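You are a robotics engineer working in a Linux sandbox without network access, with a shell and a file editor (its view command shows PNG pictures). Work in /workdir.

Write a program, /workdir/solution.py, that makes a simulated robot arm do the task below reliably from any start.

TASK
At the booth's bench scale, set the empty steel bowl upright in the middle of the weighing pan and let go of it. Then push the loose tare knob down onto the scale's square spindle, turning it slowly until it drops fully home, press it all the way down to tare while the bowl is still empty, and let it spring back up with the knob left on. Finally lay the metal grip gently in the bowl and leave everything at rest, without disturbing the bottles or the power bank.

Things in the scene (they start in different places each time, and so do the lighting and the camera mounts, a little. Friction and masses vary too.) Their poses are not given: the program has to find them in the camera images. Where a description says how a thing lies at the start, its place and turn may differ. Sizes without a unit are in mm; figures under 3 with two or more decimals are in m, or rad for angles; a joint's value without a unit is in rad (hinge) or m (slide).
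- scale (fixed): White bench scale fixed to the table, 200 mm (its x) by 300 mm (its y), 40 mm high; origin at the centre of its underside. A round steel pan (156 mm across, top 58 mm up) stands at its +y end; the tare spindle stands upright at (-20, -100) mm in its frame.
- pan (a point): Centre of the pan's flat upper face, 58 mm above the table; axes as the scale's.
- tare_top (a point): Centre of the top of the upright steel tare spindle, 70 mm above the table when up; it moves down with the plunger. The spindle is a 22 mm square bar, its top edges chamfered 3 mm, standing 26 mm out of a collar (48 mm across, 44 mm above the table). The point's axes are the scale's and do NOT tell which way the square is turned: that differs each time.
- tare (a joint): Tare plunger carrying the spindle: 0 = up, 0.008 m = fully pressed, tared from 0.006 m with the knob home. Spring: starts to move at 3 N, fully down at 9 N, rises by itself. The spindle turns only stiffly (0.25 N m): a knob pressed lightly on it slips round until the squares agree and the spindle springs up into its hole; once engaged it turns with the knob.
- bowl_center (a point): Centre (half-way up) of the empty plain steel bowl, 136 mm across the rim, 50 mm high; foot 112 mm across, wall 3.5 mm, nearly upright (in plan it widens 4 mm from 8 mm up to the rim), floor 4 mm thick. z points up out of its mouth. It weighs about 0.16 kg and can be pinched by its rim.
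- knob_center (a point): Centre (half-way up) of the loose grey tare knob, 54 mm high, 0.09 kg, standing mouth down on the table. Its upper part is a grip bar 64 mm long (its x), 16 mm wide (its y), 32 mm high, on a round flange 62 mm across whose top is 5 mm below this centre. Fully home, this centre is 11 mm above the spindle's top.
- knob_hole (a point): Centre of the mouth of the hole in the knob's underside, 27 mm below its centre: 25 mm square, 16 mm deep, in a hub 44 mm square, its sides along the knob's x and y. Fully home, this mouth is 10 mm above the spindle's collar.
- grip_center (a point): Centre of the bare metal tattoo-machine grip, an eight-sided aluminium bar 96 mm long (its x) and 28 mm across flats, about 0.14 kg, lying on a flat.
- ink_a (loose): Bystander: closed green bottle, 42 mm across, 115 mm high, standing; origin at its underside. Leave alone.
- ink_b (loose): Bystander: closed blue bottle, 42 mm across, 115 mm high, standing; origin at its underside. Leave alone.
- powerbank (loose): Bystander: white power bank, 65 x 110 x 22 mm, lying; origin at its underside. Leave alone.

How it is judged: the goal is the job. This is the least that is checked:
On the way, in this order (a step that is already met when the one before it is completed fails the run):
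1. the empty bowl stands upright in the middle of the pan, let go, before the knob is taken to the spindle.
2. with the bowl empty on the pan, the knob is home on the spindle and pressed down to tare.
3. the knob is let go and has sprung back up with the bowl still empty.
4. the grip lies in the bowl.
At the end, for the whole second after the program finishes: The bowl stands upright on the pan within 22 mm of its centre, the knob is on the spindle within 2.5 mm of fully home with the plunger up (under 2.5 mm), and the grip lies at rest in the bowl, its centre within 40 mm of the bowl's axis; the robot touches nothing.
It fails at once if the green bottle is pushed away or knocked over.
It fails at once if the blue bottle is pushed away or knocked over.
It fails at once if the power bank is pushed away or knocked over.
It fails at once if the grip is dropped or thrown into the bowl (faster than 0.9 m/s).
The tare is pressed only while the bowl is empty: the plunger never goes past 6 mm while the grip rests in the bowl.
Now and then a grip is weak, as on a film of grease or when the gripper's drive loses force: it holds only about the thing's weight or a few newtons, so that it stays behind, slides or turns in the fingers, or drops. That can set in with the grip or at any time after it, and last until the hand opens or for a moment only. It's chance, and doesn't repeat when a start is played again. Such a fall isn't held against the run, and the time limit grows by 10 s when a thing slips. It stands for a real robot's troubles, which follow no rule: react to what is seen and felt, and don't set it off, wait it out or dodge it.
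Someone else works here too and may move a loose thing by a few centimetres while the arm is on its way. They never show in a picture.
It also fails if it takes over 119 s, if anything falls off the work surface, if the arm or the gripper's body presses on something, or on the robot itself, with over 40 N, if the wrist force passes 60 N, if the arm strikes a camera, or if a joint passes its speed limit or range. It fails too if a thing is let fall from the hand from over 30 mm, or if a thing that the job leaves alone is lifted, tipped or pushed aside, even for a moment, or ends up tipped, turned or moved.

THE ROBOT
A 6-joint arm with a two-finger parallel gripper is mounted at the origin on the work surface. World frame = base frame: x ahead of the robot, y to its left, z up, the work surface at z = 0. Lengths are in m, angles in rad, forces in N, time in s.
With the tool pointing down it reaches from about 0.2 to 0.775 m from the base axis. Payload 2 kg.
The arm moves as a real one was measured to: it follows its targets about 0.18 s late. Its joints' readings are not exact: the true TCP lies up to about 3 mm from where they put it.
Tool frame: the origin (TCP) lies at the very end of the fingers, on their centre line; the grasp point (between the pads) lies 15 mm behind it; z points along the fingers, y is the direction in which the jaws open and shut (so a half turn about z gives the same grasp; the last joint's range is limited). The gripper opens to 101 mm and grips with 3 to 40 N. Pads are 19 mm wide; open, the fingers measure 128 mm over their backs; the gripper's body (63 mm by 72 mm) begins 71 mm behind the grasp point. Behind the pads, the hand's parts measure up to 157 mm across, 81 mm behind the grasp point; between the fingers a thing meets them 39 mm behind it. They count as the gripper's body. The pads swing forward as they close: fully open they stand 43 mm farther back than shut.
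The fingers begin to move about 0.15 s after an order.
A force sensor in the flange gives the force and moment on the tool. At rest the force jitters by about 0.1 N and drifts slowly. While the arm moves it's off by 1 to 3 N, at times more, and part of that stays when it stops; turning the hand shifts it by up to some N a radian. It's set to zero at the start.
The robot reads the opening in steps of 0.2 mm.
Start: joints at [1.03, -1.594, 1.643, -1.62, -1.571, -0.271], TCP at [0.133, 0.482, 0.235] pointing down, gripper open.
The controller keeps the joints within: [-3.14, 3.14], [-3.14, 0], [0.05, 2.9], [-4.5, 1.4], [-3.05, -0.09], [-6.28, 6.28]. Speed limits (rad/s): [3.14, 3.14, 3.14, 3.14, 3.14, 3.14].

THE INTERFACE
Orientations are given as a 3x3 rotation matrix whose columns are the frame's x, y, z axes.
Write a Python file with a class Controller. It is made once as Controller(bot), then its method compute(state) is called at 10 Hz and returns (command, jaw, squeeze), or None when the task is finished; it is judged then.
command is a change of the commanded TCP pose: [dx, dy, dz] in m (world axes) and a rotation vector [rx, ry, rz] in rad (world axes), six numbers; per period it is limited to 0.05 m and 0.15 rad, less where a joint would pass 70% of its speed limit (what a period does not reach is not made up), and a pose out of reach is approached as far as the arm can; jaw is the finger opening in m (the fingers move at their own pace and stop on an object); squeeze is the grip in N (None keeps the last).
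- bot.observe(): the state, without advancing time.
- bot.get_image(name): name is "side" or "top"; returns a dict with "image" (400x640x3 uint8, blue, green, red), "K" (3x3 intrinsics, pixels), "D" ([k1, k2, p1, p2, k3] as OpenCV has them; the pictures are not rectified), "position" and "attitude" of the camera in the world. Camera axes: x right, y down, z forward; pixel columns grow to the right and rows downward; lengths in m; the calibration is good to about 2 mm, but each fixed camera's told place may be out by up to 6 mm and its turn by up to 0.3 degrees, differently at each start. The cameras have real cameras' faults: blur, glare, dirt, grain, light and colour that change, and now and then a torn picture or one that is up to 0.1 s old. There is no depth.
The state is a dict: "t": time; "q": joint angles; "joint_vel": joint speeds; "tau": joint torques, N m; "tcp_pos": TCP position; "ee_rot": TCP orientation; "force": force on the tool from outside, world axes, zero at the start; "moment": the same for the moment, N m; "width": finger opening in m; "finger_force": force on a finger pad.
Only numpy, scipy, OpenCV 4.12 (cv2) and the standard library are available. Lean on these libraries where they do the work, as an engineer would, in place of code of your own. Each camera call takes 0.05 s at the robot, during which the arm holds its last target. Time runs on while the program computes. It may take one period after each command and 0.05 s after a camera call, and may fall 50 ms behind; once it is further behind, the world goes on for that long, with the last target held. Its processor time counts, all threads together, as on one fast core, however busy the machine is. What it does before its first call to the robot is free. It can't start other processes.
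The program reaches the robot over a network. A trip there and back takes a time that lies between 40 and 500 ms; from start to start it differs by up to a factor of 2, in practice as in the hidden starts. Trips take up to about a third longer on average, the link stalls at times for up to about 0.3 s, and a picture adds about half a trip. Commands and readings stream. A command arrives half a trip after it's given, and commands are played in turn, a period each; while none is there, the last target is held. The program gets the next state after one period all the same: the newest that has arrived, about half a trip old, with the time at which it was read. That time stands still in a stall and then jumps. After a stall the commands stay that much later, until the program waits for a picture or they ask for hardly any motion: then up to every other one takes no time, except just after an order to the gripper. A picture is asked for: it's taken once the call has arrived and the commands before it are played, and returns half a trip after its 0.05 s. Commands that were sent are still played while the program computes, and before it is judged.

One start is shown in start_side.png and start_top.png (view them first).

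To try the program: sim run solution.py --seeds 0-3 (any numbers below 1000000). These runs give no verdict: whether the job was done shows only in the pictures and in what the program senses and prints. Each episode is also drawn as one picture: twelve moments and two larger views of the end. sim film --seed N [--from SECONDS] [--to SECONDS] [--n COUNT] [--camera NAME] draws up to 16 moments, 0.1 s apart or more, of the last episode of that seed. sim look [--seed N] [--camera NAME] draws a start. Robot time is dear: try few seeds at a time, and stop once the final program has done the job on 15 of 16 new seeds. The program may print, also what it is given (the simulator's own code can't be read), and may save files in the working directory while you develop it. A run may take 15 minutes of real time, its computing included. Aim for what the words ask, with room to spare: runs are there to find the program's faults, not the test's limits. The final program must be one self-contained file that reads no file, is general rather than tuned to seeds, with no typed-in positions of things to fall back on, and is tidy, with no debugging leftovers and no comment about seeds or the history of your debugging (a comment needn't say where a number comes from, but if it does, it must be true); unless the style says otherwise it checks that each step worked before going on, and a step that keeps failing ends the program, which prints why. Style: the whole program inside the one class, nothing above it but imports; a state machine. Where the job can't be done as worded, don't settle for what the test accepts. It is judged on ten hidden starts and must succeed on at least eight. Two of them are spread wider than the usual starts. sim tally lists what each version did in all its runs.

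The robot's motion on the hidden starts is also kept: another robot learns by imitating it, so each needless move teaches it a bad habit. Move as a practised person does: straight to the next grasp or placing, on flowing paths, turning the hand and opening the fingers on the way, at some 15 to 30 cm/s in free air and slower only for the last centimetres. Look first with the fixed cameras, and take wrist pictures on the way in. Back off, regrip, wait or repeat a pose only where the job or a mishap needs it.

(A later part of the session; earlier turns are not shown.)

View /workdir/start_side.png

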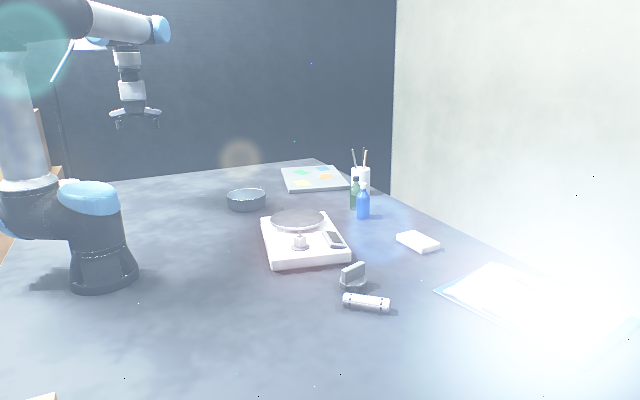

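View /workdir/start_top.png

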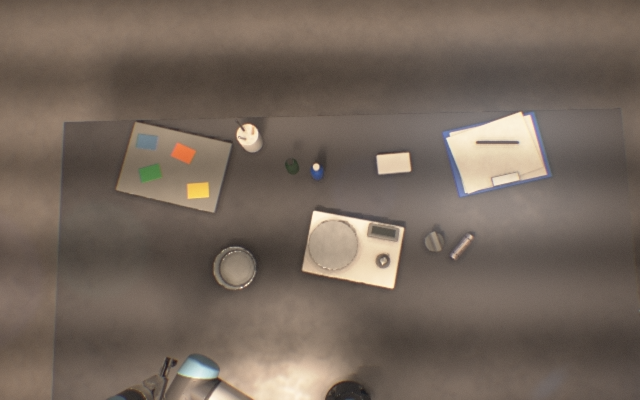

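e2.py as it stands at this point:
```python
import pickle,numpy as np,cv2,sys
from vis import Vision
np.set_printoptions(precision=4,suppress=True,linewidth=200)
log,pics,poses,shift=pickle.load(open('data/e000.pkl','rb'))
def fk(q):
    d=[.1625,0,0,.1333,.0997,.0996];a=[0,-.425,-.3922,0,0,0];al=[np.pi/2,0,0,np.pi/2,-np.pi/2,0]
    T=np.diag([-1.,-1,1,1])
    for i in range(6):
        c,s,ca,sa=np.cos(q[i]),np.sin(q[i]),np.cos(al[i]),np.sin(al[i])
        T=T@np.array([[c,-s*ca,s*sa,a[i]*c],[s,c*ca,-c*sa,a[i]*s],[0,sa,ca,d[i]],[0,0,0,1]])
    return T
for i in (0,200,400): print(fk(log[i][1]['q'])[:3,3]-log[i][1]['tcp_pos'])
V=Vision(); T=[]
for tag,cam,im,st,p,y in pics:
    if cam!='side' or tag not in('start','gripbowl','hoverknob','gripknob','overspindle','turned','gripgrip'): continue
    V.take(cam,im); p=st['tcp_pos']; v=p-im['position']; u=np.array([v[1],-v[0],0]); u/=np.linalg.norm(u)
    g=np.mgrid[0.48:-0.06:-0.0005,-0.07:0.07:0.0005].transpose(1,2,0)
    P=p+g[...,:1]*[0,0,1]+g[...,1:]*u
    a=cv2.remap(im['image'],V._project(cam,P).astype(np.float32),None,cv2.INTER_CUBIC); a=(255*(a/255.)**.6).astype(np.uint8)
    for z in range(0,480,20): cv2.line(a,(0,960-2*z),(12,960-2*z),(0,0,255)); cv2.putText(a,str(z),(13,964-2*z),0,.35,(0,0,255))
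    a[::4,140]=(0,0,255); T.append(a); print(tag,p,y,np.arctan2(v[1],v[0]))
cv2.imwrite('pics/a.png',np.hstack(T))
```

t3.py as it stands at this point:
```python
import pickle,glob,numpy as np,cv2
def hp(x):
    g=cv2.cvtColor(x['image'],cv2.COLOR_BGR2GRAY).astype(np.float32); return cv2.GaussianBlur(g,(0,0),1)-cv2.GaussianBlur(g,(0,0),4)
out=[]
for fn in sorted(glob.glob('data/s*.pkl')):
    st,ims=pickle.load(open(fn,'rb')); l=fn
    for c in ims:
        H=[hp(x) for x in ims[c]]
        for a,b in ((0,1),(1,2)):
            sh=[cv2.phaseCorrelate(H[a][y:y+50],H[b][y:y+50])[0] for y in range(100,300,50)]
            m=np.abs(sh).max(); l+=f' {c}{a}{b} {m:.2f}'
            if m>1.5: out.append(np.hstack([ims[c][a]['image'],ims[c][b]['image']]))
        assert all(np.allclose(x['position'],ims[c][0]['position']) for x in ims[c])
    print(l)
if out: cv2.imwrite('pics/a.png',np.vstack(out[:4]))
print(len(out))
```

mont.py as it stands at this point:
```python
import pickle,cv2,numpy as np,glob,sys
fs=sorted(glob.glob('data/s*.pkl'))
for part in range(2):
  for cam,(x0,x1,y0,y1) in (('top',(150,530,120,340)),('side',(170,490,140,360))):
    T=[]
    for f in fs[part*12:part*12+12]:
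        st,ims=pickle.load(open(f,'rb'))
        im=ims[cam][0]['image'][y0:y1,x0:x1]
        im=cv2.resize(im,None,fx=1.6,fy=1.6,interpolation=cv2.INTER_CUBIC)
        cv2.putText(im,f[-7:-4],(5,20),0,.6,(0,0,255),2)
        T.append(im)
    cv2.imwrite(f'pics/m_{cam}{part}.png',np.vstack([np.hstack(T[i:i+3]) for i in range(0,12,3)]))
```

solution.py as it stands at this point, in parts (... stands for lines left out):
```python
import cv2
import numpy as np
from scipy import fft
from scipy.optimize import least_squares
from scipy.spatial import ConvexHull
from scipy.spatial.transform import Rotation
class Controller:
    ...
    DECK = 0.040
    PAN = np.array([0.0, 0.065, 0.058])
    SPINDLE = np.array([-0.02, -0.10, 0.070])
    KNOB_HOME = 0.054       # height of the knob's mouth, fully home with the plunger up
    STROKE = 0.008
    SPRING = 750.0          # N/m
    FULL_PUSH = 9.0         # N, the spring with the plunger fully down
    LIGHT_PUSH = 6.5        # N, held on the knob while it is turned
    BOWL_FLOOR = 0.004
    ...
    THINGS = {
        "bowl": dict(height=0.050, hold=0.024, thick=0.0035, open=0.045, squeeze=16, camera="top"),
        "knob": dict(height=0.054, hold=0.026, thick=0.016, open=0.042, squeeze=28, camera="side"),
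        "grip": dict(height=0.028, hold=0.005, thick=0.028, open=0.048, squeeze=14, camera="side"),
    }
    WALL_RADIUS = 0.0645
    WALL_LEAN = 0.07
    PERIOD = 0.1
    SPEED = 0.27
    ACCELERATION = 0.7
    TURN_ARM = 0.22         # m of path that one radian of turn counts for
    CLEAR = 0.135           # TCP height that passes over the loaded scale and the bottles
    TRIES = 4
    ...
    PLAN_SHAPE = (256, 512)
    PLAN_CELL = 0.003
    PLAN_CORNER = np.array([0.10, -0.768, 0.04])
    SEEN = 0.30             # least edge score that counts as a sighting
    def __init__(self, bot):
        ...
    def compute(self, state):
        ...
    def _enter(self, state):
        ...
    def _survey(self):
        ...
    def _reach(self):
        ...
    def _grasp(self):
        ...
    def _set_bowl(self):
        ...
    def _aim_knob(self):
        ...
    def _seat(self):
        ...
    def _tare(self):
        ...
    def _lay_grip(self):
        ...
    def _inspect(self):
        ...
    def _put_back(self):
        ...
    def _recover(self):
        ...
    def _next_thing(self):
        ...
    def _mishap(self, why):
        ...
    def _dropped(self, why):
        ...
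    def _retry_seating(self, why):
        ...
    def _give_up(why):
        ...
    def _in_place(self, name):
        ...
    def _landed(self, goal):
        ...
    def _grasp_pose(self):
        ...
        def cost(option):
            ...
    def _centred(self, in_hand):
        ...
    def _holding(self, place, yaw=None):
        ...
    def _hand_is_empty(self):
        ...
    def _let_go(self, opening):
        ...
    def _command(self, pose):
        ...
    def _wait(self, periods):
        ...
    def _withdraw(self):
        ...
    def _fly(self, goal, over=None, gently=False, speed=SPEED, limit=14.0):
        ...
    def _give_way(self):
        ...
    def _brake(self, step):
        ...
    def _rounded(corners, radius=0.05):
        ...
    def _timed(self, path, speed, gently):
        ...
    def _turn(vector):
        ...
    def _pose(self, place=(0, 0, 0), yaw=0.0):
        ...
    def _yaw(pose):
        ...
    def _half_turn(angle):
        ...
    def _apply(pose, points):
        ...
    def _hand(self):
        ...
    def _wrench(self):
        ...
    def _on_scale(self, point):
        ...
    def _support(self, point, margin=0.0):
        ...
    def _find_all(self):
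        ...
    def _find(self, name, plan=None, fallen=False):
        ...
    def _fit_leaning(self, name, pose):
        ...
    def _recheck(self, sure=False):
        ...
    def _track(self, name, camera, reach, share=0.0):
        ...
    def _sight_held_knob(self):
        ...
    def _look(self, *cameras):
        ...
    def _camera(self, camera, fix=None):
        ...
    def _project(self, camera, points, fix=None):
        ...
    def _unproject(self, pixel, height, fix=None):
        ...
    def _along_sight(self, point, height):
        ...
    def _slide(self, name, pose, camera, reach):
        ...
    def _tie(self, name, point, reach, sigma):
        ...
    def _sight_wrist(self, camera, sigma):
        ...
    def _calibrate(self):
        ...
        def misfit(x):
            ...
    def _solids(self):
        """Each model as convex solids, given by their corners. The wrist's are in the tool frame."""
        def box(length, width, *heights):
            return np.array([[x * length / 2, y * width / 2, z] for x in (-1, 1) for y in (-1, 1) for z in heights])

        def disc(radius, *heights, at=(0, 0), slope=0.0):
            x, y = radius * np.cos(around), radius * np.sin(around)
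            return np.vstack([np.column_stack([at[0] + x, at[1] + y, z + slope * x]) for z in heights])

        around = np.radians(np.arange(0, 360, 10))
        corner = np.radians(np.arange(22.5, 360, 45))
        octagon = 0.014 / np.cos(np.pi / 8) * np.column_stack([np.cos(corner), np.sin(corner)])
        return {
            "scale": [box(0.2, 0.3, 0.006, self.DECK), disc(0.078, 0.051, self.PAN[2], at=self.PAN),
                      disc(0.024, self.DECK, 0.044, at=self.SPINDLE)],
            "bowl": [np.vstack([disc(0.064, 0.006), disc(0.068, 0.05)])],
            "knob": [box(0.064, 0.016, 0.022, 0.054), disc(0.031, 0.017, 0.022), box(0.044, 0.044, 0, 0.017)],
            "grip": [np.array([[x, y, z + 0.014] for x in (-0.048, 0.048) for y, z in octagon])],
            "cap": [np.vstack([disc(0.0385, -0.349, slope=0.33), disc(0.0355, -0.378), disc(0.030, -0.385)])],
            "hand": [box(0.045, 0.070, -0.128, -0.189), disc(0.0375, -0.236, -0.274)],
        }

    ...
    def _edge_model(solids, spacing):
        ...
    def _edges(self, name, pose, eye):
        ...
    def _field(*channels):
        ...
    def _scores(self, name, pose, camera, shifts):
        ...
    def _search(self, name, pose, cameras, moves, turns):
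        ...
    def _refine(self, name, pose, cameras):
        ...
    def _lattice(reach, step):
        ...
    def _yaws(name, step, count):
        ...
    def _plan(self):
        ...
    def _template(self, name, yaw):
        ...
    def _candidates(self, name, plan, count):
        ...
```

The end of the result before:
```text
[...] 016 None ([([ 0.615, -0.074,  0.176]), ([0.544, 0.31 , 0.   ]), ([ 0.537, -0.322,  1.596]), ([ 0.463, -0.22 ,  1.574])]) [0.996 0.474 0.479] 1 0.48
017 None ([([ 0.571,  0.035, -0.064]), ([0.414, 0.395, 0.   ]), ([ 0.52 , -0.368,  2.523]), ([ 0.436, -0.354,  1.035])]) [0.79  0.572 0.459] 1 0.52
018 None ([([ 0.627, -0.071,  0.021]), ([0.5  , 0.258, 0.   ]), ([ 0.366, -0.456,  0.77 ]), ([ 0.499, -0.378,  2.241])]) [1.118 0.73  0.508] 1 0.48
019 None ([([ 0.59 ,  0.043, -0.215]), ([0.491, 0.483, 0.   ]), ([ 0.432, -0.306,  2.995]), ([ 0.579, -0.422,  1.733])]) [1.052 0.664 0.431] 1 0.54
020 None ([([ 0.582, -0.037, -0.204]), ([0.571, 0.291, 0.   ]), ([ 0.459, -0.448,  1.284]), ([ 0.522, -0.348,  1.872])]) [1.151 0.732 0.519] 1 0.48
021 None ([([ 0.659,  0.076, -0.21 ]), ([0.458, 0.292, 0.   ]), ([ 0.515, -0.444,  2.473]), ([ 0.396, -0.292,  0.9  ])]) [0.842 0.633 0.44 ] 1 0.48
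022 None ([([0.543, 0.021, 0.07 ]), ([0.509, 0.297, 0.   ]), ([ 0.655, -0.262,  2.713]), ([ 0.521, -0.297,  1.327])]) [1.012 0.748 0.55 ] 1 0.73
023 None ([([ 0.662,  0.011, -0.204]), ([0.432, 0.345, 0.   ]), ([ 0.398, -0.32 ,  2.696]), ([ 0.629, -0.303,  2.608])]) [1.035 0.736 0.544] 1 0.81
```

```bash
cd /workdir; cat > t5.py <<'E'
import pickle,glob,time,numpy as np,cv2
cv2.setNumThreads(1)
src=open('solution.py').read(); exec(src)
np.set_printoptions(precision=3,suppress=True,linewidth=200)
class Bot:
    def observe(s): return s.st
    def get_image(s,c): return s.ims[c]
b=Bot()
log,pics,poses,shift=pickle.load(open('data/e000.pkl','rb'))
b.st=log[0][1]; b.ims={'top':pics[0][2],'side':pics[1][2]}
C=Controller(b); C._look('top','side'); C._find_all(); print(C._on_scale(C.SPINDLE)); T={'top':[],'side':[]}
for tag,cam,im,st,p,y in pics[2:]:
    b.st=st; b.ims[cam]=im; C._look(cam)
    name,pose=('cap',C._hand()@C._pose(yaw=-st['q'][5])) if cam=='top' else ('hand',C._hand())
    sc,sh=C._slide(name,pose,cam,10)
    uv=C._project(cam,C._edges(name,pose,C._camera(cam)[0])[0])+sh
    c=uv.mean(0).astype(int); f=4; a=cv2.resize(cv2.getRectSubPix(im['image'],(81,101),tuple(c.astype(float))),None,fx=f,fy=f,interpolation=cv2.INTER_CUBIC)
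    for u in uv: cv2.circle(a,tuple(np.round((u-c+[40.5,50.5])*f-.5).astype(int)),1,(0,0,255),-1)
    T[cam].append(a)
    C._sight_wrist(cam,.4); print(tag,cam,'%.2f'%sc,sh,C._on_scale(C.SPINDLE)*1e3)
cv2.imwrite('pics/a.png',np.vstack([np.hstack(T[c][i:i+6]) for c in T for i in (0,6)]))
E
OMP_NUM_THREADS=1 OPENBLAS_NUM_THREADS=1 python3 t5.py
```

View /workdir/pics/a.png

```text
[0.577 0.038 0.07 ]
hoverbowl top 0.80 [-0.2  0.3] [577.433  37.451  70.   ]
hoverbowl side 0.62 [ 0.3 -2.2] [576.689  37.309  70.   ]
gripbowl top 0.78 [0.  0.2] [576.912  37.363  70.   ]
gripbowl side 0.55 [ 0. -2.] [576.779  37.113  70.   ]
overpan top 0.73 [0.  0.1] [576.914  37.15   70.   ]
overpan side 0.57 [-0.5 -1.9] [577.241  36.708  70.   ]
hoverknob top 0.82 [1.4 0.7] [577.865  38.567  70.   ]
hoverknob side 0.31 [-0.1 -3.6] [577.865  38.567  70.   ]
gripknob top 0.83 [ 0.1 -0.1] [577.781  38.633  70.   ]
gripknob side 0.29 [ 0.2 -3.8] [577.781  38.633  70.   ]
overspindle top 0.62 [0.4 0. ] [577.769  38.489  70.   ]
overspindle side 0.46 [-0.1 -2.7] [577.74   38.372  70.   ]
touch top 0.61 [ 0.1 -0.1] [577.708  38.346  70.   ]
touch side 0.44 [-0.1 -2.8] [577.669  38.242  70.   ]
turned top 0.61 [ 0.1 -0.1] [577.642  38.22   70.   ]
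turned side 0.33 [-1.8 -2.7] [577.642  38.22   70.   ]
pressed top 0.62 [ 0.2 -0.1] [577.616  38.194  70.   ]
pressed side 0.32 [-1.8 -2.7] [577.616  38.194  70.   ]
hovergrip top 0.86 [ 0.  -0.1] [577.602  38.196  70.   ]
hovergrip side 0.39 [ 0.6 -3.3] [577.214  38.2    70.   ]
gripgrip top 0.85 [0.1 0.1] [577.282  38.3    70.   ]
gripgrip side 0.32 [ 0.1 -2.9] [577.282  38.3    70.   ]
overbowl top 0.76 [-0.1 -0.2] [577.323  38.332  70.   ]
overbowl side 0.49 [-1.7 -1.4] [577.296  38.29   70.   ]
end top 0.78 [-0.2  0. ] [577.305  38.39   70.   ]
end side 0.52 [-1.7 -1.3] [577.238  38.377  70.   ]
```

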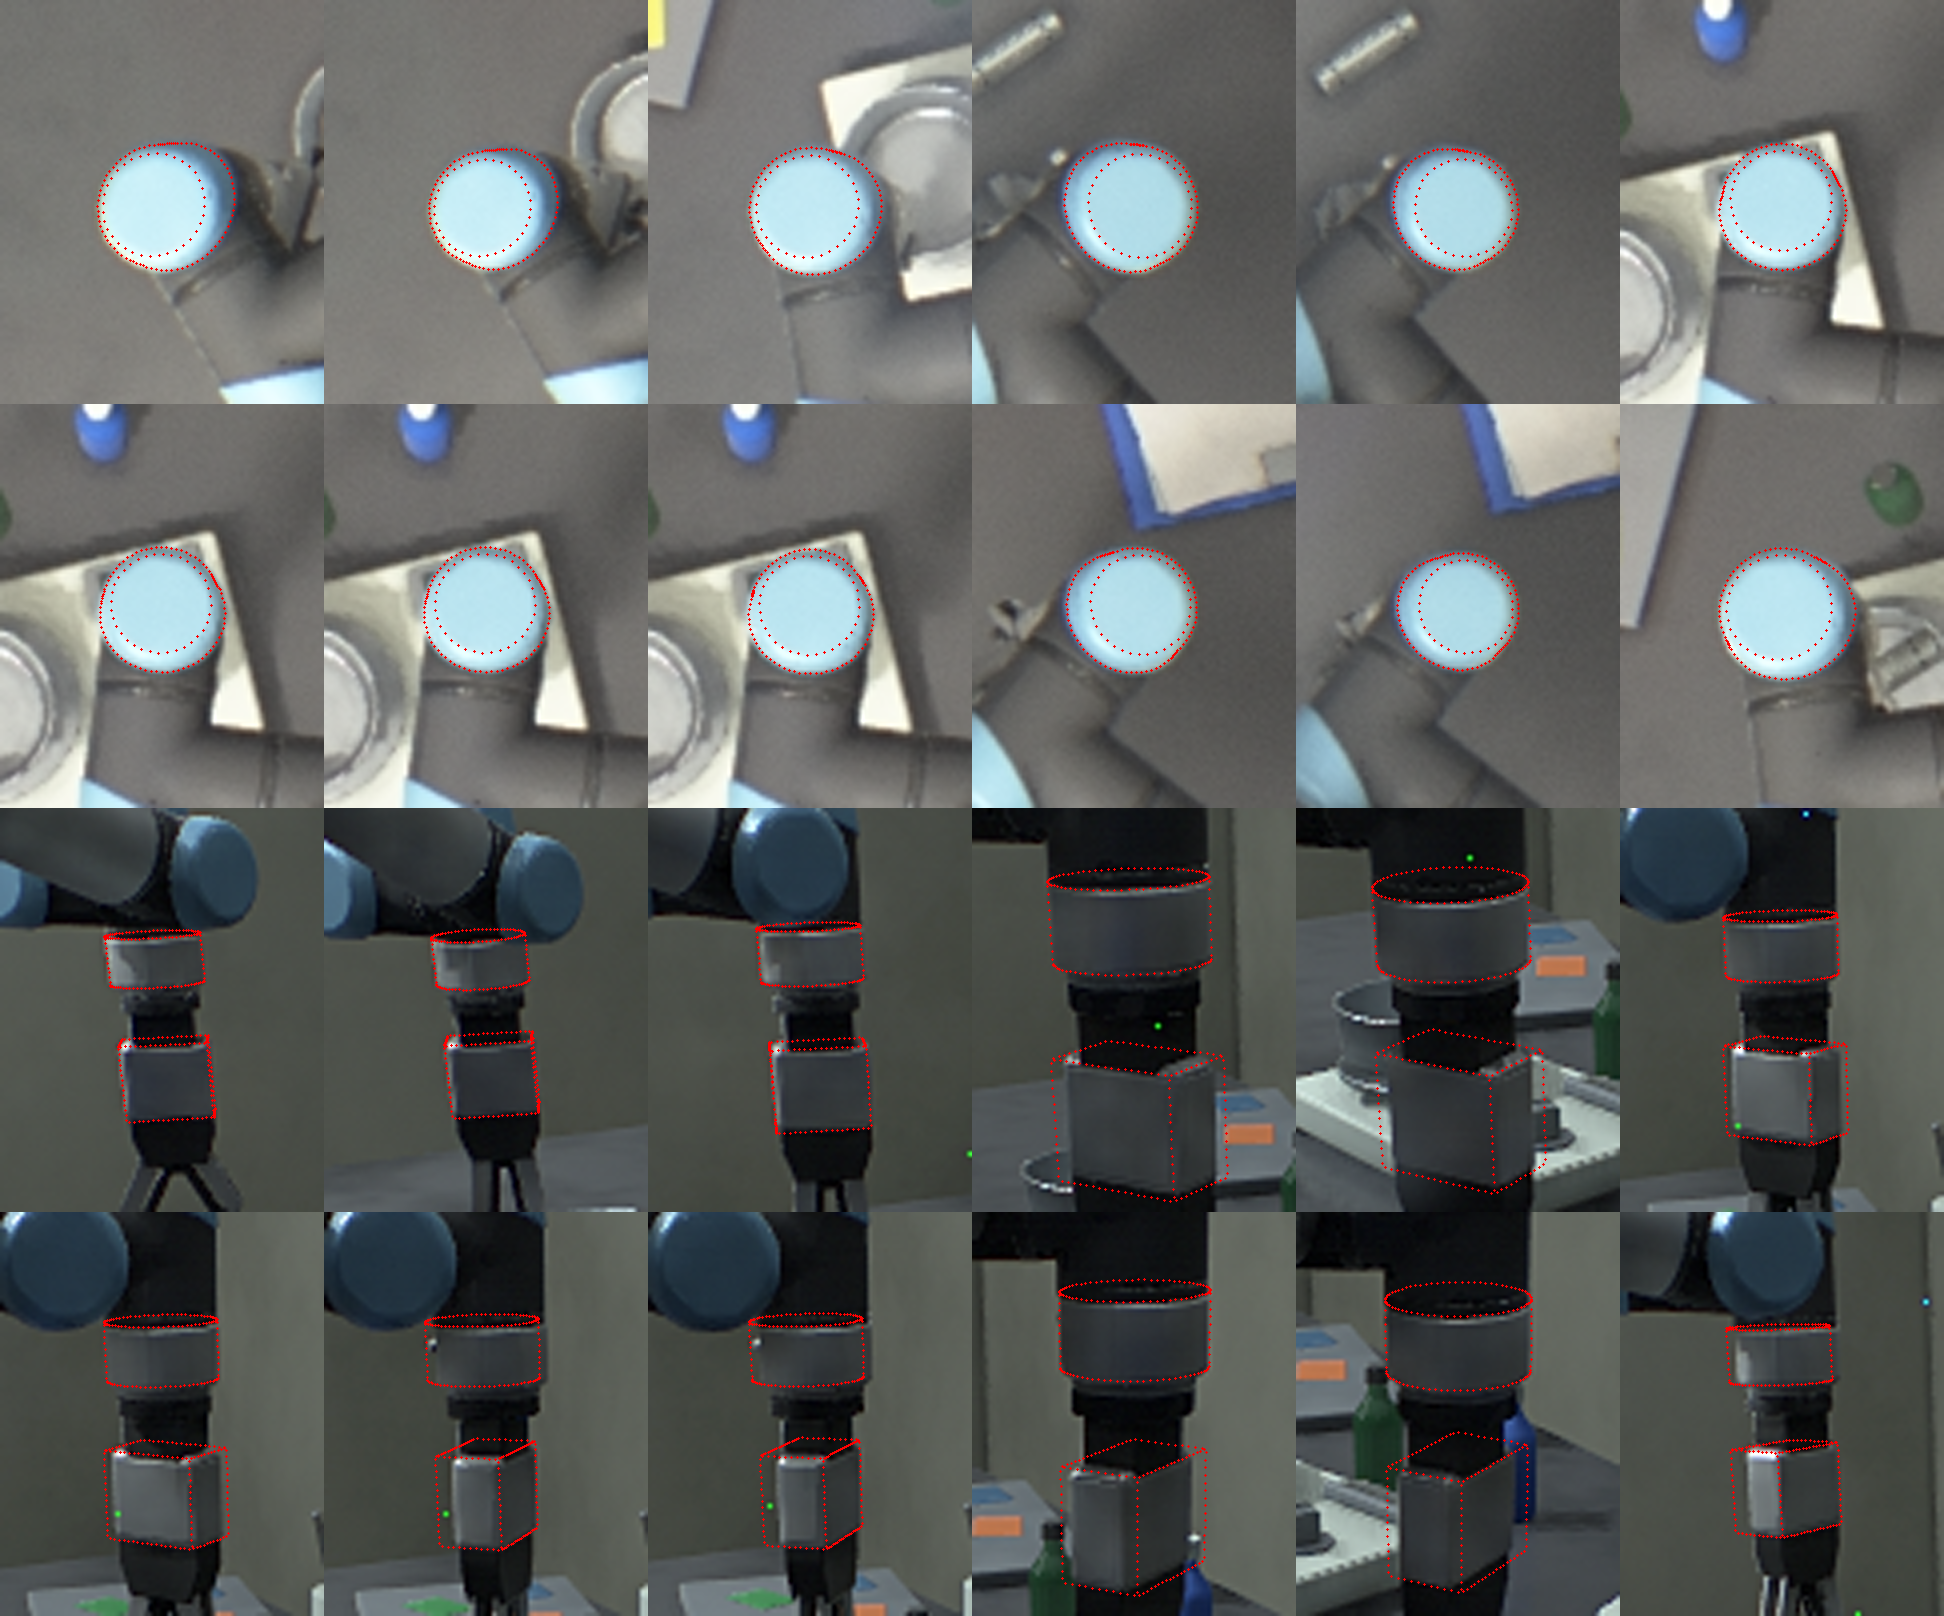

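```bash
cd /workdir; cat > t6.py <<'E'
import pickle,glob,time,numpy as np,cv2,copy
cv2.setNumThreads(1)
src=open('solution.py').read(); exec(src)
np.set_printoptions(precision=2,suppress=True,linewidth=200)
class Bot:
    def observe(s): return s.st
    def get_image(s,c): return s.ims[c]
b=Bot()
around=np.radians(np.arange(0,360,10))
def box(l,w,*h): return np.array([[x*l/2,y*w/2,z] for x in(-1,1) for y in(-1,1) for z in h])
def disc(r,*h,at=(0,0),slope=0.):
    x,y=r*np.cos(around),r*np.sin(around); return np.vstack([np.column_stack([at[0]+x,at[1]+y,z+slope*x]) for z in h])
cases={k:[] for k in('hand','cap','scale','knob','bowl','grip')}
def add(n,cam,pose): cases[n].append((cam,dict(C.views),dict(C.fix),pose.copy()))
log,pics,poses,shift=pickle.load(open('data/e000.pkl','rb'))
b.st=log[0][1]; b.ims={'top':pics[0][2],'side':pics[1][2]}
C=Controller(b); C._look('top','side'); C._find_all()
for tag,cam,im,st,p,y in pics[2:]:
    b.st=st; b.ims[cam]=im; C._look(cam)
    if cam=='top': add('cap',cam,C._hand()@C._pose(yaw=-st['q'][5]))
    else: add('hand',cam,C._hand())
for i,fn in enumerate(sorted(glob.glob('data/s*.pkl'))):
    b.st,ims=pickle.load(open(fn,'rb')); b.ims={c:ims[c][0] for c in ims}
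    C.fix={"top": np.zeros(6), "side": np.zeros(6)}; C.poses={}; C._look('top','side'); C._find_all()
    if i%2: add('hand','side',C._hand())
    for n in('scale','knob','bowl','grip'):
        for c in('top','side'):
            if c=='side' or i%2: add(n,c,C.poses[n])
def ev(n,sol,show=False):
    C.models[n]=C._edge_model(sol,0.008 if n=='scale' else 0.004); r=[]
    for cam,C.views,C.fix,pose in cases[n]:
        s,sh=C._slide(n,pose,cam,5); r.append([s,*sh])
    r=np.array(r)
    if show: print(r.T)
    return r[:,0].mean()
def tune(n,f,x):
    x=np.array(x,float); best=ev(n,f(x*1e-3)); print(n,best)
    for step in(2,1,.5):
        for i in range(len(x)):
            for d in(step,-step):
                while True:
                    y=x.copy(); y[i]+=d; s=ev(n,f(y*1e-3))
                    if s<=best+3e-4: break
                    x,best=y,s
    print(n,x,best); ev(n,f(x*1e-3),True)
tune('hand',lambda x:[box(x[0],x[1],-x[2],-x[3]),disc(x[4],-x[5],-x[6]),disc(x[7],-x[8],-x[9])],[32,70,132,193,37.5,240,278,31,218,232])
tune('cap',lambda x:[np.vstack([disc(x[0],-x[1],slope=x[2]*10),disc(x[3],-x[4])])],[38.5,352,33,35,385])
tune('scale',lambda x:[box(x[0],x[0]+.1,x[1],x[2]),disc(x[3],x[4],x[5],at=C.PAN),disc(x[6],.04,.044,at=C.SPINDLE)],[200,6,40,78,51,58,24])
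tune('knob',lambda x:[box(x[0],x[1],.022,x[2]),disc(x[3],x[4],.022),box(x[5],x[5],0,x[4])],[64,16,54,31,17,44])
tune('bowl',lambda x:[np.vstack([disc(x[0],x[1]),disc(x[2],.05)])],[64,6,68])
E
OMP_NUM_THREADS=1 OPENBLAS_NUM_THREADS=1 python3 t6.py
```

```text
hand 0.5833576166433635
hand [ 30.   69.  134.  189.   37.5 240.5 278.   30.  220.  230. ] 0.6677704169931887
[[ 0.64  0.6   0.59  0.61  0.55  0.64  0.63  0.54  0.52  0.67  0.62  0.67  0.71  0.87  0.66  0.75  0.8   0.74  0.68  0.75  0.79  0.54  0.81  0.54  0.76]
 [ 0.8   0.3   1.   -0.1  -0.2  -0.2  -0.1  -0.1  -0.1   0.    0.2   0.2   0.2   0.1  -0.1   0.1   0.    0.2   0.7  -0.1   0.2   0.1   0.    0.2   0.  ]
 [-0.6  -0.8  -0.8  -1.5  -1.7  -1.1  -1.3  -1.   -1.1  -1.4  -1.4  -0.7  -0.8  -1.2  -0.5  -0.9  -0.3  -1.   -1.1   0.1  -1.1  -0.4   0.   -1.5  -0.8 ]]
cap 0.8526637482337828
cap [ 32.5 352.   32.   35.  385. ] 1.0087466068516293
[[ 1.    1.02  1.09  1.01  1.03  0.94  0.96  0.96  0.95  0.96  1.01  1.1   1.08]
 [ 1.    0.9   0.3  -1.4  -1.4  -0.3  -0.1  -0.1  -0.1  -1.1  -1.3   0.5   0.5 ]
 [ 1.8   1.7   2.3   2.1   1.8   2.8   2.8   2.8   2.9   2.5   2.    2.5   2.7 ]]
scale 0.7778355776114272
scale [199.   12.   38.   76.   53.   59.5  23.5] 0.9096758977442081
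[[ 0.77  1.06  0.86  0.84  0.96  0.86  0.75  1.09  0.74  0.86  0.99  0.78  0.88  0.98  0.85  0.94  1.04  0.84  0.82  1.02  0.9   0.8   1.19  0.99  0.83  1.06  0.66  0.87  0.99  0.8   0.9   1.24
   0.7   0.88  1.09  0.89]
 [ 0.1   0.1   0.    0.2  -0.1   0.4  -0.3  -0.1  -0.2   0.1  -0.3   0.   -0.2   0.1   0.4   0.   -0.2  -0.1   0.5  -0.3   0.5   0.6   0.1  -0.1  -0.1   0.    0.1  -0.5  -0.2   0.6  -0.6   0.
  -0.1  -0.1   0.   -0.2 ]
 [-0.2  -0.1   0.3  -0.3   0.    1.   -0.2   0.   -0.2  -0.1   0.    1.1  -0.4  -0.1  -0.1  -0.8  -0.2  -0.5   0.2  -0.1   1.1   0.8   0.2  -0.8  -0.2   0.   -0.3  -0.6   0.    1.1  -1.    0.
  -0.2   0.    0.2  -0.6 ]]
knob 0.6927063643971433
knob [63.  14.5 53.  31.  20.5 44. ] 0.7487598252202643
[[ 0.71  0.8   0.73  0.83  0.74  0.6   0.92  0.82  0.87  0.67  0.64  0.89  0.81  0.76  0.75  0.81  0.88  0.82  0.7   0.58  0.78  0.73  0.68  0.68  0.55  0.78  0.63  0.86  0.55  0.73  0.82  0.7
   0.66  0.8   0.85  0.8 ]
 [ 0.2   0.    0.    0.2  -0.8   0.5  -0.1   0.2  -0.1  -0.5  -0.8   0.2  -0.3   0.1   0.3  -0.2   0.4   0.1   0.2  -0.6   0.3   0.3   0.4  -1.1  -0.1   0.3   0.2  -0.1  -0.3   0.1  -0.2   0.1
   0.   -0.2   0.1   0.5 ]
 [-0.4   0.   -0.1  -1.    0.2   0.4  -1.3   0.3  -0.4  -0.7   0.3   0.1  -0.9   0.4  -0.4  -0.6   0.2  -0.7  -0.3   0.4   0.3   0.1  -0.1  -1.7  -0.5   0.2  -1.   -0.2   0.    2.   -0.4   0.
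  -0.2  -0.5   0.3  -1.7 ]]
bowl 0.8036758719359327
bowl [60.  1. 69.] 0.8562129731631186
[[ 0.52  1.16  0.74  0.73  1.24  0.34  0.85  1.05  0.85  0.59  1.31  0.85  0.54  0.92  0.86  0.85  0.88  0.69  0.81  1.29  0.76  0.74  1.24  0.95  0.78  0.89  0.74  0.98  1.25  0.67  0.78  1.02
   0.55  0.47  1.19  0.75]
 [ 0.3   0.2  -0.5   0.    0.2  -0.1   0.5   0.2  -0.5   0.7   0.   -0.4   0.    0.3  -0.6  -0.1   0.1   0.2  -0.1   0.1   0.    0.4   0.1   0.2   0.2  -1.6  -0.1  -0.1   0.    0.   -0.6  -0.1
   0.1  -0.1   0.2  -0.1 ]
 [ 0.8  -0.1   1.1   0.5  -0.1   0.4   1.4  -0.2   0.4   0.1  -0.1   1.1  -0.5   0.    0.8  -0.5   0.    0.6   0.3   0.    0.9   0.5   0.2  -0.9   0.   -0.1   0.5   0.    0.    0.3  -0.7  -0.1
   0.6  -0.2   0.   -0.7 ]]
```

```bash
cd /workdir; python3 - <<'E'
s=open('solution.py').read()
a=s.index('            "scale": [box(0.2, 0.3'); b=s.index('        }\n',a)
s=s[:a]+'''            "scale": [box(0.199, 0.299, 0.011, 0.039), disc(0.077, 0.052, self.PAN[2], at=self.PAN),
                      disc(0.024, self.DECK, 0.044, at=self.SPINDLE)],
            "bowl": [np.vstack([disc(0.061, 0.002), disc(0.0685, 0.05)])],
            "knob": [box(0.063, 0.015, 0.022, 0.0535), disc(0.031, 0.0195, 0.022), box(0.044, 0.044, 0, 0.0195)],
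            "grip": [np.array([[x, y, z + 0.014] for x in (-0.048, 0.048) for y, z in octagon])],
            "cap": [np.vstack([disc(0.0385, -0.353, slope=0.33), disc(0.0355, -0.382), disc(0.033, -0.387),
                               disc(0.028, -0.390)])],
            "hand": [box(0.030, 0.069, -0.136, -0.192), disc(0.030, -0.222, -0.232), disc(0.0375, -0.243, -0.280)],
'''+s[b:]
open('solution.py','w').write(s)
E
cat > go.sh <<'E'
#!/bin/bash
cd /workdir; cat solution.py devwrap.py > dev.py; sim run dev.py --seeds $1
E
chmod +x go.sh; touch verbose; ./go.sh 0-1
```

```text
seed 0: ran (26.77 s, 2.88 s of it while the program computed)
  peaks (forces smoothed over 0.04 s; joint_speed as a share of its limit): {'wrist_N': 1.33, 'joint_speed': 0.2}
  printed:
    Stopped: the bowl keeps failing: it is not where it was seen
    data/r218753_567_046.pkl {'bowl': 5, 'knob': 0, 'grip': 0}
      0.6    fit scale ['top'] 1.08 [ 0.5745 -0.0418  0.    ] d [0. 0. 0.] dyaw 0.00
      0.6    fit scale ['top'] 0.50 [0.6052 0.0845 0.    ] d [0. 0. 0.] dyaw -0.00
      0.6    slide scale side 0.82 [-0.9  1.8]
      0.6    spindle [ 0.5293 -0.1354  0.07  ] d [-2.1 -1.3  0. ]
      0.6    slide hand side 0.86 [ 1.1 -1.8]
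      0.6    spindle [ 0.5262 -0.1368  0.07  ] d [-3.  -1.4  0. ]
      0.6    fit bowl ['top', 'side'] 0.86 [ 0.5184  0.4775 -0.    ] d [0. 0. 0.] dyaw 0.00
      0.6    fit bowl ['top'] 1.10 [ 0.5189  0.4775 -0.    ] d [0.5 0.  0. ] dyaw 0.00
      0.6    fit knob ['top', 'side'] 0.77 [ 0.5254 -0.3189  0.    ] d [0. 0. 0.] dyaw 0.00
      0.6    fit knob ['side'] 0.74 [ 0.5254 -0.3192  0.    ] d [ 0.  -0.3  0. ] dyaw 0.00
      0.6    fit grip ['top', 'side'] 0.60 [ 0.3645 -0.2411  0.    ] d [0. 0. 0.] dyaw -0.00
      0.6    fit grip ['side'] 0.58 [ 0.3645 -0.2423  0.    ] d [ 0.  -1.3  0. ] dyaw -0.00
      0.6 -> reach bowl 
      3.4    slide cap top 0.83 [-1.8 -0.9]
      3.4    spindle [ 0.5243 -0.1407  0.07  ] d [-1.9 -3.9  0. ]
      3.4    fit bowl ['top'] 0.44 [0.5169 0.4734 0.    ] d [0.8 0.3 0. ] dyaw -0.00
      3.4 -> recover bowl it is not where it was seen
      4.1    slide cap top 0.82 [ 1.5 -0.4]
      4.1    spindle [ 0.5244 -0.1392  0.07  ] d [0.1 1.5 0. ]
      4.1    fit bowl ['top'] 0.44 [0.5165 0.4751 0.    ] d [0.5 0.3 0. ] dyaw -0.00
      6.3    fit bowl ['top', 'side'] 0.87 [ 0.5164  0.475  -0.    ] d [ 0.4  0.1 -0. ] dyaw -0.00
      6.3    lean bowl 0.94 [0.5177 0.4767 0.0016] [-0.0335 -0.0599  0.9976]
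      6.3    lean bowl 0.47 [0.5318 0.4209 0.061 ] [-0.1484  0.0179  0.9888]
      6.3 -> reach bowl 
      8.7    slide cap top 0.82 [-0.4 -0.2]
      8.7    spindle [ 0.5242 -0.1396  0.07  ] d [-0.2 -0.4  0. ]
      8.7    fit bowl ['top'] 0.47 [0.5165 0.475  0.    ] d [0.2 0.5 0. ] dyaw 0.00
      8.7 -> recover bowl it is not where it was seen
      9.4    slide cap top 0.83 [ 1.  -0.2]
      9.4    spindle [ 0.5243 -0.139   0.07  ] d [0.1 0.6 0. ]
      9.4    fit bowl ['top'] 0.47 [0.5162 0.4757 0.    ] d [0.  0.5 0. ] dyaw -0.00
     11.6    fit bowl ['top', 'side'] 0.87 [ 0.5161  0.4752 -0.    ] d [-0. -0. -0.] dyaw -0.00
     11.6    lean bowl 0.94 [0.5163 0.4774 0.0015] [-0.0054 -0.0597  0.9982]
     11.6    lean bowl 0.48 [0.5321 0.4213 0.061 ] [-0.1484  0.0179  0.9888]
     11.6 -> reach bowl 
     13.9    slide cap top 0.83 [-0.6  0.1]
     13.9    spindle [ 0.5243 -0.1393  0.07  ] d [-0.  -0.3  0. ]
     13.9    fit bowl ['top'] 0.47 [0.5164 0.4753 0.    ] d [0.2 0.5 0. ] dyaw 0.00
     13.9 -> recover bowl it is not where it was seen
     14.6    slide cap top 0.83 [ 0.8 -0.1]
     14.6    spindle [ 0.5243 -0.1389  0.07  ] d [0.  0.3 0. ]
     14.6    fit bowl ['top'] 0.47 [0.5161 0.4757 0.    ] d [0.  0.5 0. ] dyaw -0.00
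     16.8    fit bowl ['top', 'side'] 0.87 [ 0.5161  0.4752 -0.    ] d [-0. -0. -0.] dyaw -0.00
     16.8    lean bowl 0.94 [0.5163 0.4774 0.0015] [-0.0054 -0.0597  0.9982]
     16.8    lean bowl 0.47 [0.5321 0.422  0.061 ] [-0.1484  0.0179  0.9888]
     16.8 -> reach bowl 
     19.2    slide cap top 0.82 [-0.6  0.1]
     19.2    spindle [ 0.5243 -0.1392  0.07  ] d [-0.  -0.2  0. ]
     19.2    fit bowl ['top'] 0.48 [0.5164 0.4752 0.    ] d [0.2 0.3 0. ] dyaw -0.00
     19.2 -> recover bowl it is not where it was seen
     19.9    slide cap top 0.83 [ 0.8 -0.1]
     19.9    spindle [ 0.5243 -0.1389  0.07  ] d [0.  0.2 0. ]
     19.9    fit bowl ['top'] 0.48 [0.5164 0.4757 0.    ] d [0.2 0.5 0. ] dyaw -0.00
     22.1    fit bowl ['top', 'side'] 0.87 [ 0.5161  0.4752 -0.    ] d [-0. -0. -0.] dyaw -0.00
     22.1    lean bowl 0.94 [0.5163 0.4774 0.0015] [-0.0054 -0.0597  0.9982]
     22.1    lean bowl 0.47 [0.5321 0.4213 0.061 ] [-0.1484  0.0179  0.9888]
     22.1 -> reach bowl 
     24.9    slide cap top 0.82 [-0.7 -0.1]
     24.9    spindle [ 0.5243 -0.1391  0.07  ] d [-0.1 -0.2  0. ]
     24.9    fit bowl ['top'] 0.46 [0.5163 0.4755 0.    ] d [0.2 0.5 0. ] dyaw -0.00
     24.9 -> recover bowl it is not where it was seen
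     25.2 -> None bowl 
seed 1: ran (36.86 s, 1.05 s of it while the program computed)
  peaks (forces smoothed over 0.04 s; joint_speed as a share of its limit): {'wrist_N': 19.47, 'joint_speed': 0.27}
  printed:
    Done.
    data/r218770_574_141.pkl {'bowl': 1, 'knob': 0, 'grip': 0}
      0.8    fit scale ['top'] 1.02 [0.5695 0.1525 0.    ] d [0. 0. 0.] dyaw 0.00
      0.8    fit scale ['top'] 0.35 [0.5453 0.268  0.    ] d [0. 0. 0.] dyaw 0.00
      0.8    slide scale side 0.72 [4.3 3. ]
      0.8    spindle [0.5776 0.0446 0.07  ] d [ 5.  -5.9  0. ]
      0.8    slide hand side 0.70 [ 0.  -1.6]
      0.8    spindle [0.5765 0.0424 0.07  ] d [-1.1 -2.2  0. ]
      0.8    fit bowl ['top', 'side'] 0.78 [ 0.4778  0.3914 -0.    ] d [0. 0. 0.] dyaw 0.00
      0.8    fit bowl ['top'] 1.09 [ 0.4778  0.3917 -0.    ] d [0.  0.3 0. ] dyaw 0.00
      0.8    fit knob ['top', 'side'] 0.72 [ 0.402  -0.2699  0.    ] d [0. 0. 0.] dyaw 0.00
      0.8    fit knob ['side'] 0.71 [ 0.4028 -0.2699  0.    ] d [0.7 0.  0. ] dyaw 0.00
      0.8    fit grip ['top', 'side'] 0.48 [ 0.5344 -0.2758  0.    ] d [0. 0. 0.] dyaw -0.00
      0.8    fit grip ['side'] 0.49 [ 0.5374 -0.2718  0.    ] d [3. 4. 0.] dyaw 0.06
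      0.8 -> reach bowl 
      3.6    slide cap top 0.93 [-2.3  1. ]
      3.6    spindle [0.5766 0.0377 0.07  ] d [ 0.1 -4.7  0. ]
      3.6    fit bowl ['top'] 0.88 [0.4779 0.3867 0.    ] d [-0.5  0.2  0. ] dyaw -0.00
      3.6 -> grasp bowl 
      5.4    slide cap top 0.93 [1.  0.1]
      5.4    spindle [0.5771 0.0401 0.07  ] d [0.6 2.4 0. ]
      5.4    fit bowl ['top'] 0.92 [0.4784 0.3891 0.    ] d [0. 0. 0.] dyaw 0.00
      5.4 -> set_bowl bowl 
      8.1    slide cap top 0.85 [-0.2  0.5]
      8.1    spindle [0.5779 0.0399 0.07  ] d [ 0.8 -0.2  0. ]
      8.1    fit bowl ['top'] 0.61 [0.548  0.1877 0.058 ] d [-12.2 -17.5   0. ] dyaw 0.00
      8.1 -> recover bowl it does not stand in the middle of the pan
      9.6    slide cap top 0.82 [0.8 0.4]
      9.6    spindle [0.578 0.04  0.07 ] d [0.1 0.1 0. ]
      9.6    fit bowl ['top'] 0.64 [0.5531 0.1858 0.058 ] d [ 5. -2.  0.] dyaw -0.00
     11.8    fit bowl ['top', 'side'] 0.63 [0.5594 0.2051 0.058 ] d [11.4 17.3 -0. ] dyaw -0.00
     11.8    lean bowl 0.66 [0.5602 0.2063 0.056 ] [0. 0. 1.]
     11.8    lean bowl 0.67 [0.5599 0.206  0.0568] [0. 0. 1.]
     11.8 -> reach knob 
     15.1    slide hand side 0.41 [-0.6 -7.2]
     15.1    spindle [0.5782 0.0397 0.07  ] d [ 0.2 -0.3  0. ]
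     15.1    fit knob ['side'] 0.61 [ 0.4044 -0.2736  0.    ] d [ 0.5 -1.   0. ] dyaw 0.04
     15.1 -> grasp knob 
     16.9    slide cap top 1.01 [-0.1  0. ]
     16.9    spindle [0.5782 0.0396 0.07  ] d [ 0.  -0.1  0. ]
     16.9 -> aim_knob knob 
     19.8    slide hand side 0.65 [ 0.  -1.6]
     19.8    spindle [0.5782 0.0396 0.07  ] d [-0.1 -0.1  0. ]
     19.8    held 0.46 [ 0.5 -0.   1. ] tilt 0.00
     19.8 -> seat knob 
     22.6 -> tare knob 
     24.5 -> reach grip 
     27.4    slide hand side 0.50 [ 0.7 -4.5]
     27.4    spindle [0.578  0.0396 0.07  ] d [-0.2  0.   0. ]
     27.4    fit grip ['side'] 0.51 [ 0.5375 -0.2765  0.    ] d [1.5 2.2 0. ] dyaw 0.04
     27.4 -> grasp grip 
     29.1    slide cap top 1.07 [0.1 0. ]
     29.1    spindle [0.578  0.0397 0.07  ] d [-0.   0.1  0. ]
     29.1 -> lay_grip grip 
     32.8 -> inspect grip 
     35.4    fit bowl ['top'] 0.76 [0.5631 0.2056 0.058 ] d [3.8 0.8 0. ] dyaw -0.00
     35.4    fit knob ['side'] 0.65 [0.5787 0.0392 0.054 ] d [ 0.8 -0.5  0. ] dyaw 0.04
     35.4    fit grip ['top'] 0.58 [0.5559 0.2016 0.062 ] d [-3.5 -3.3  0. ] dyaw 0.05
     35.4 -> None grip 
seed 0 drawn, picture: /workdir/pics/film_27_0.png
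seed 1 drawn, picture: /workdir/pics/film_27_1.png
2 run
```

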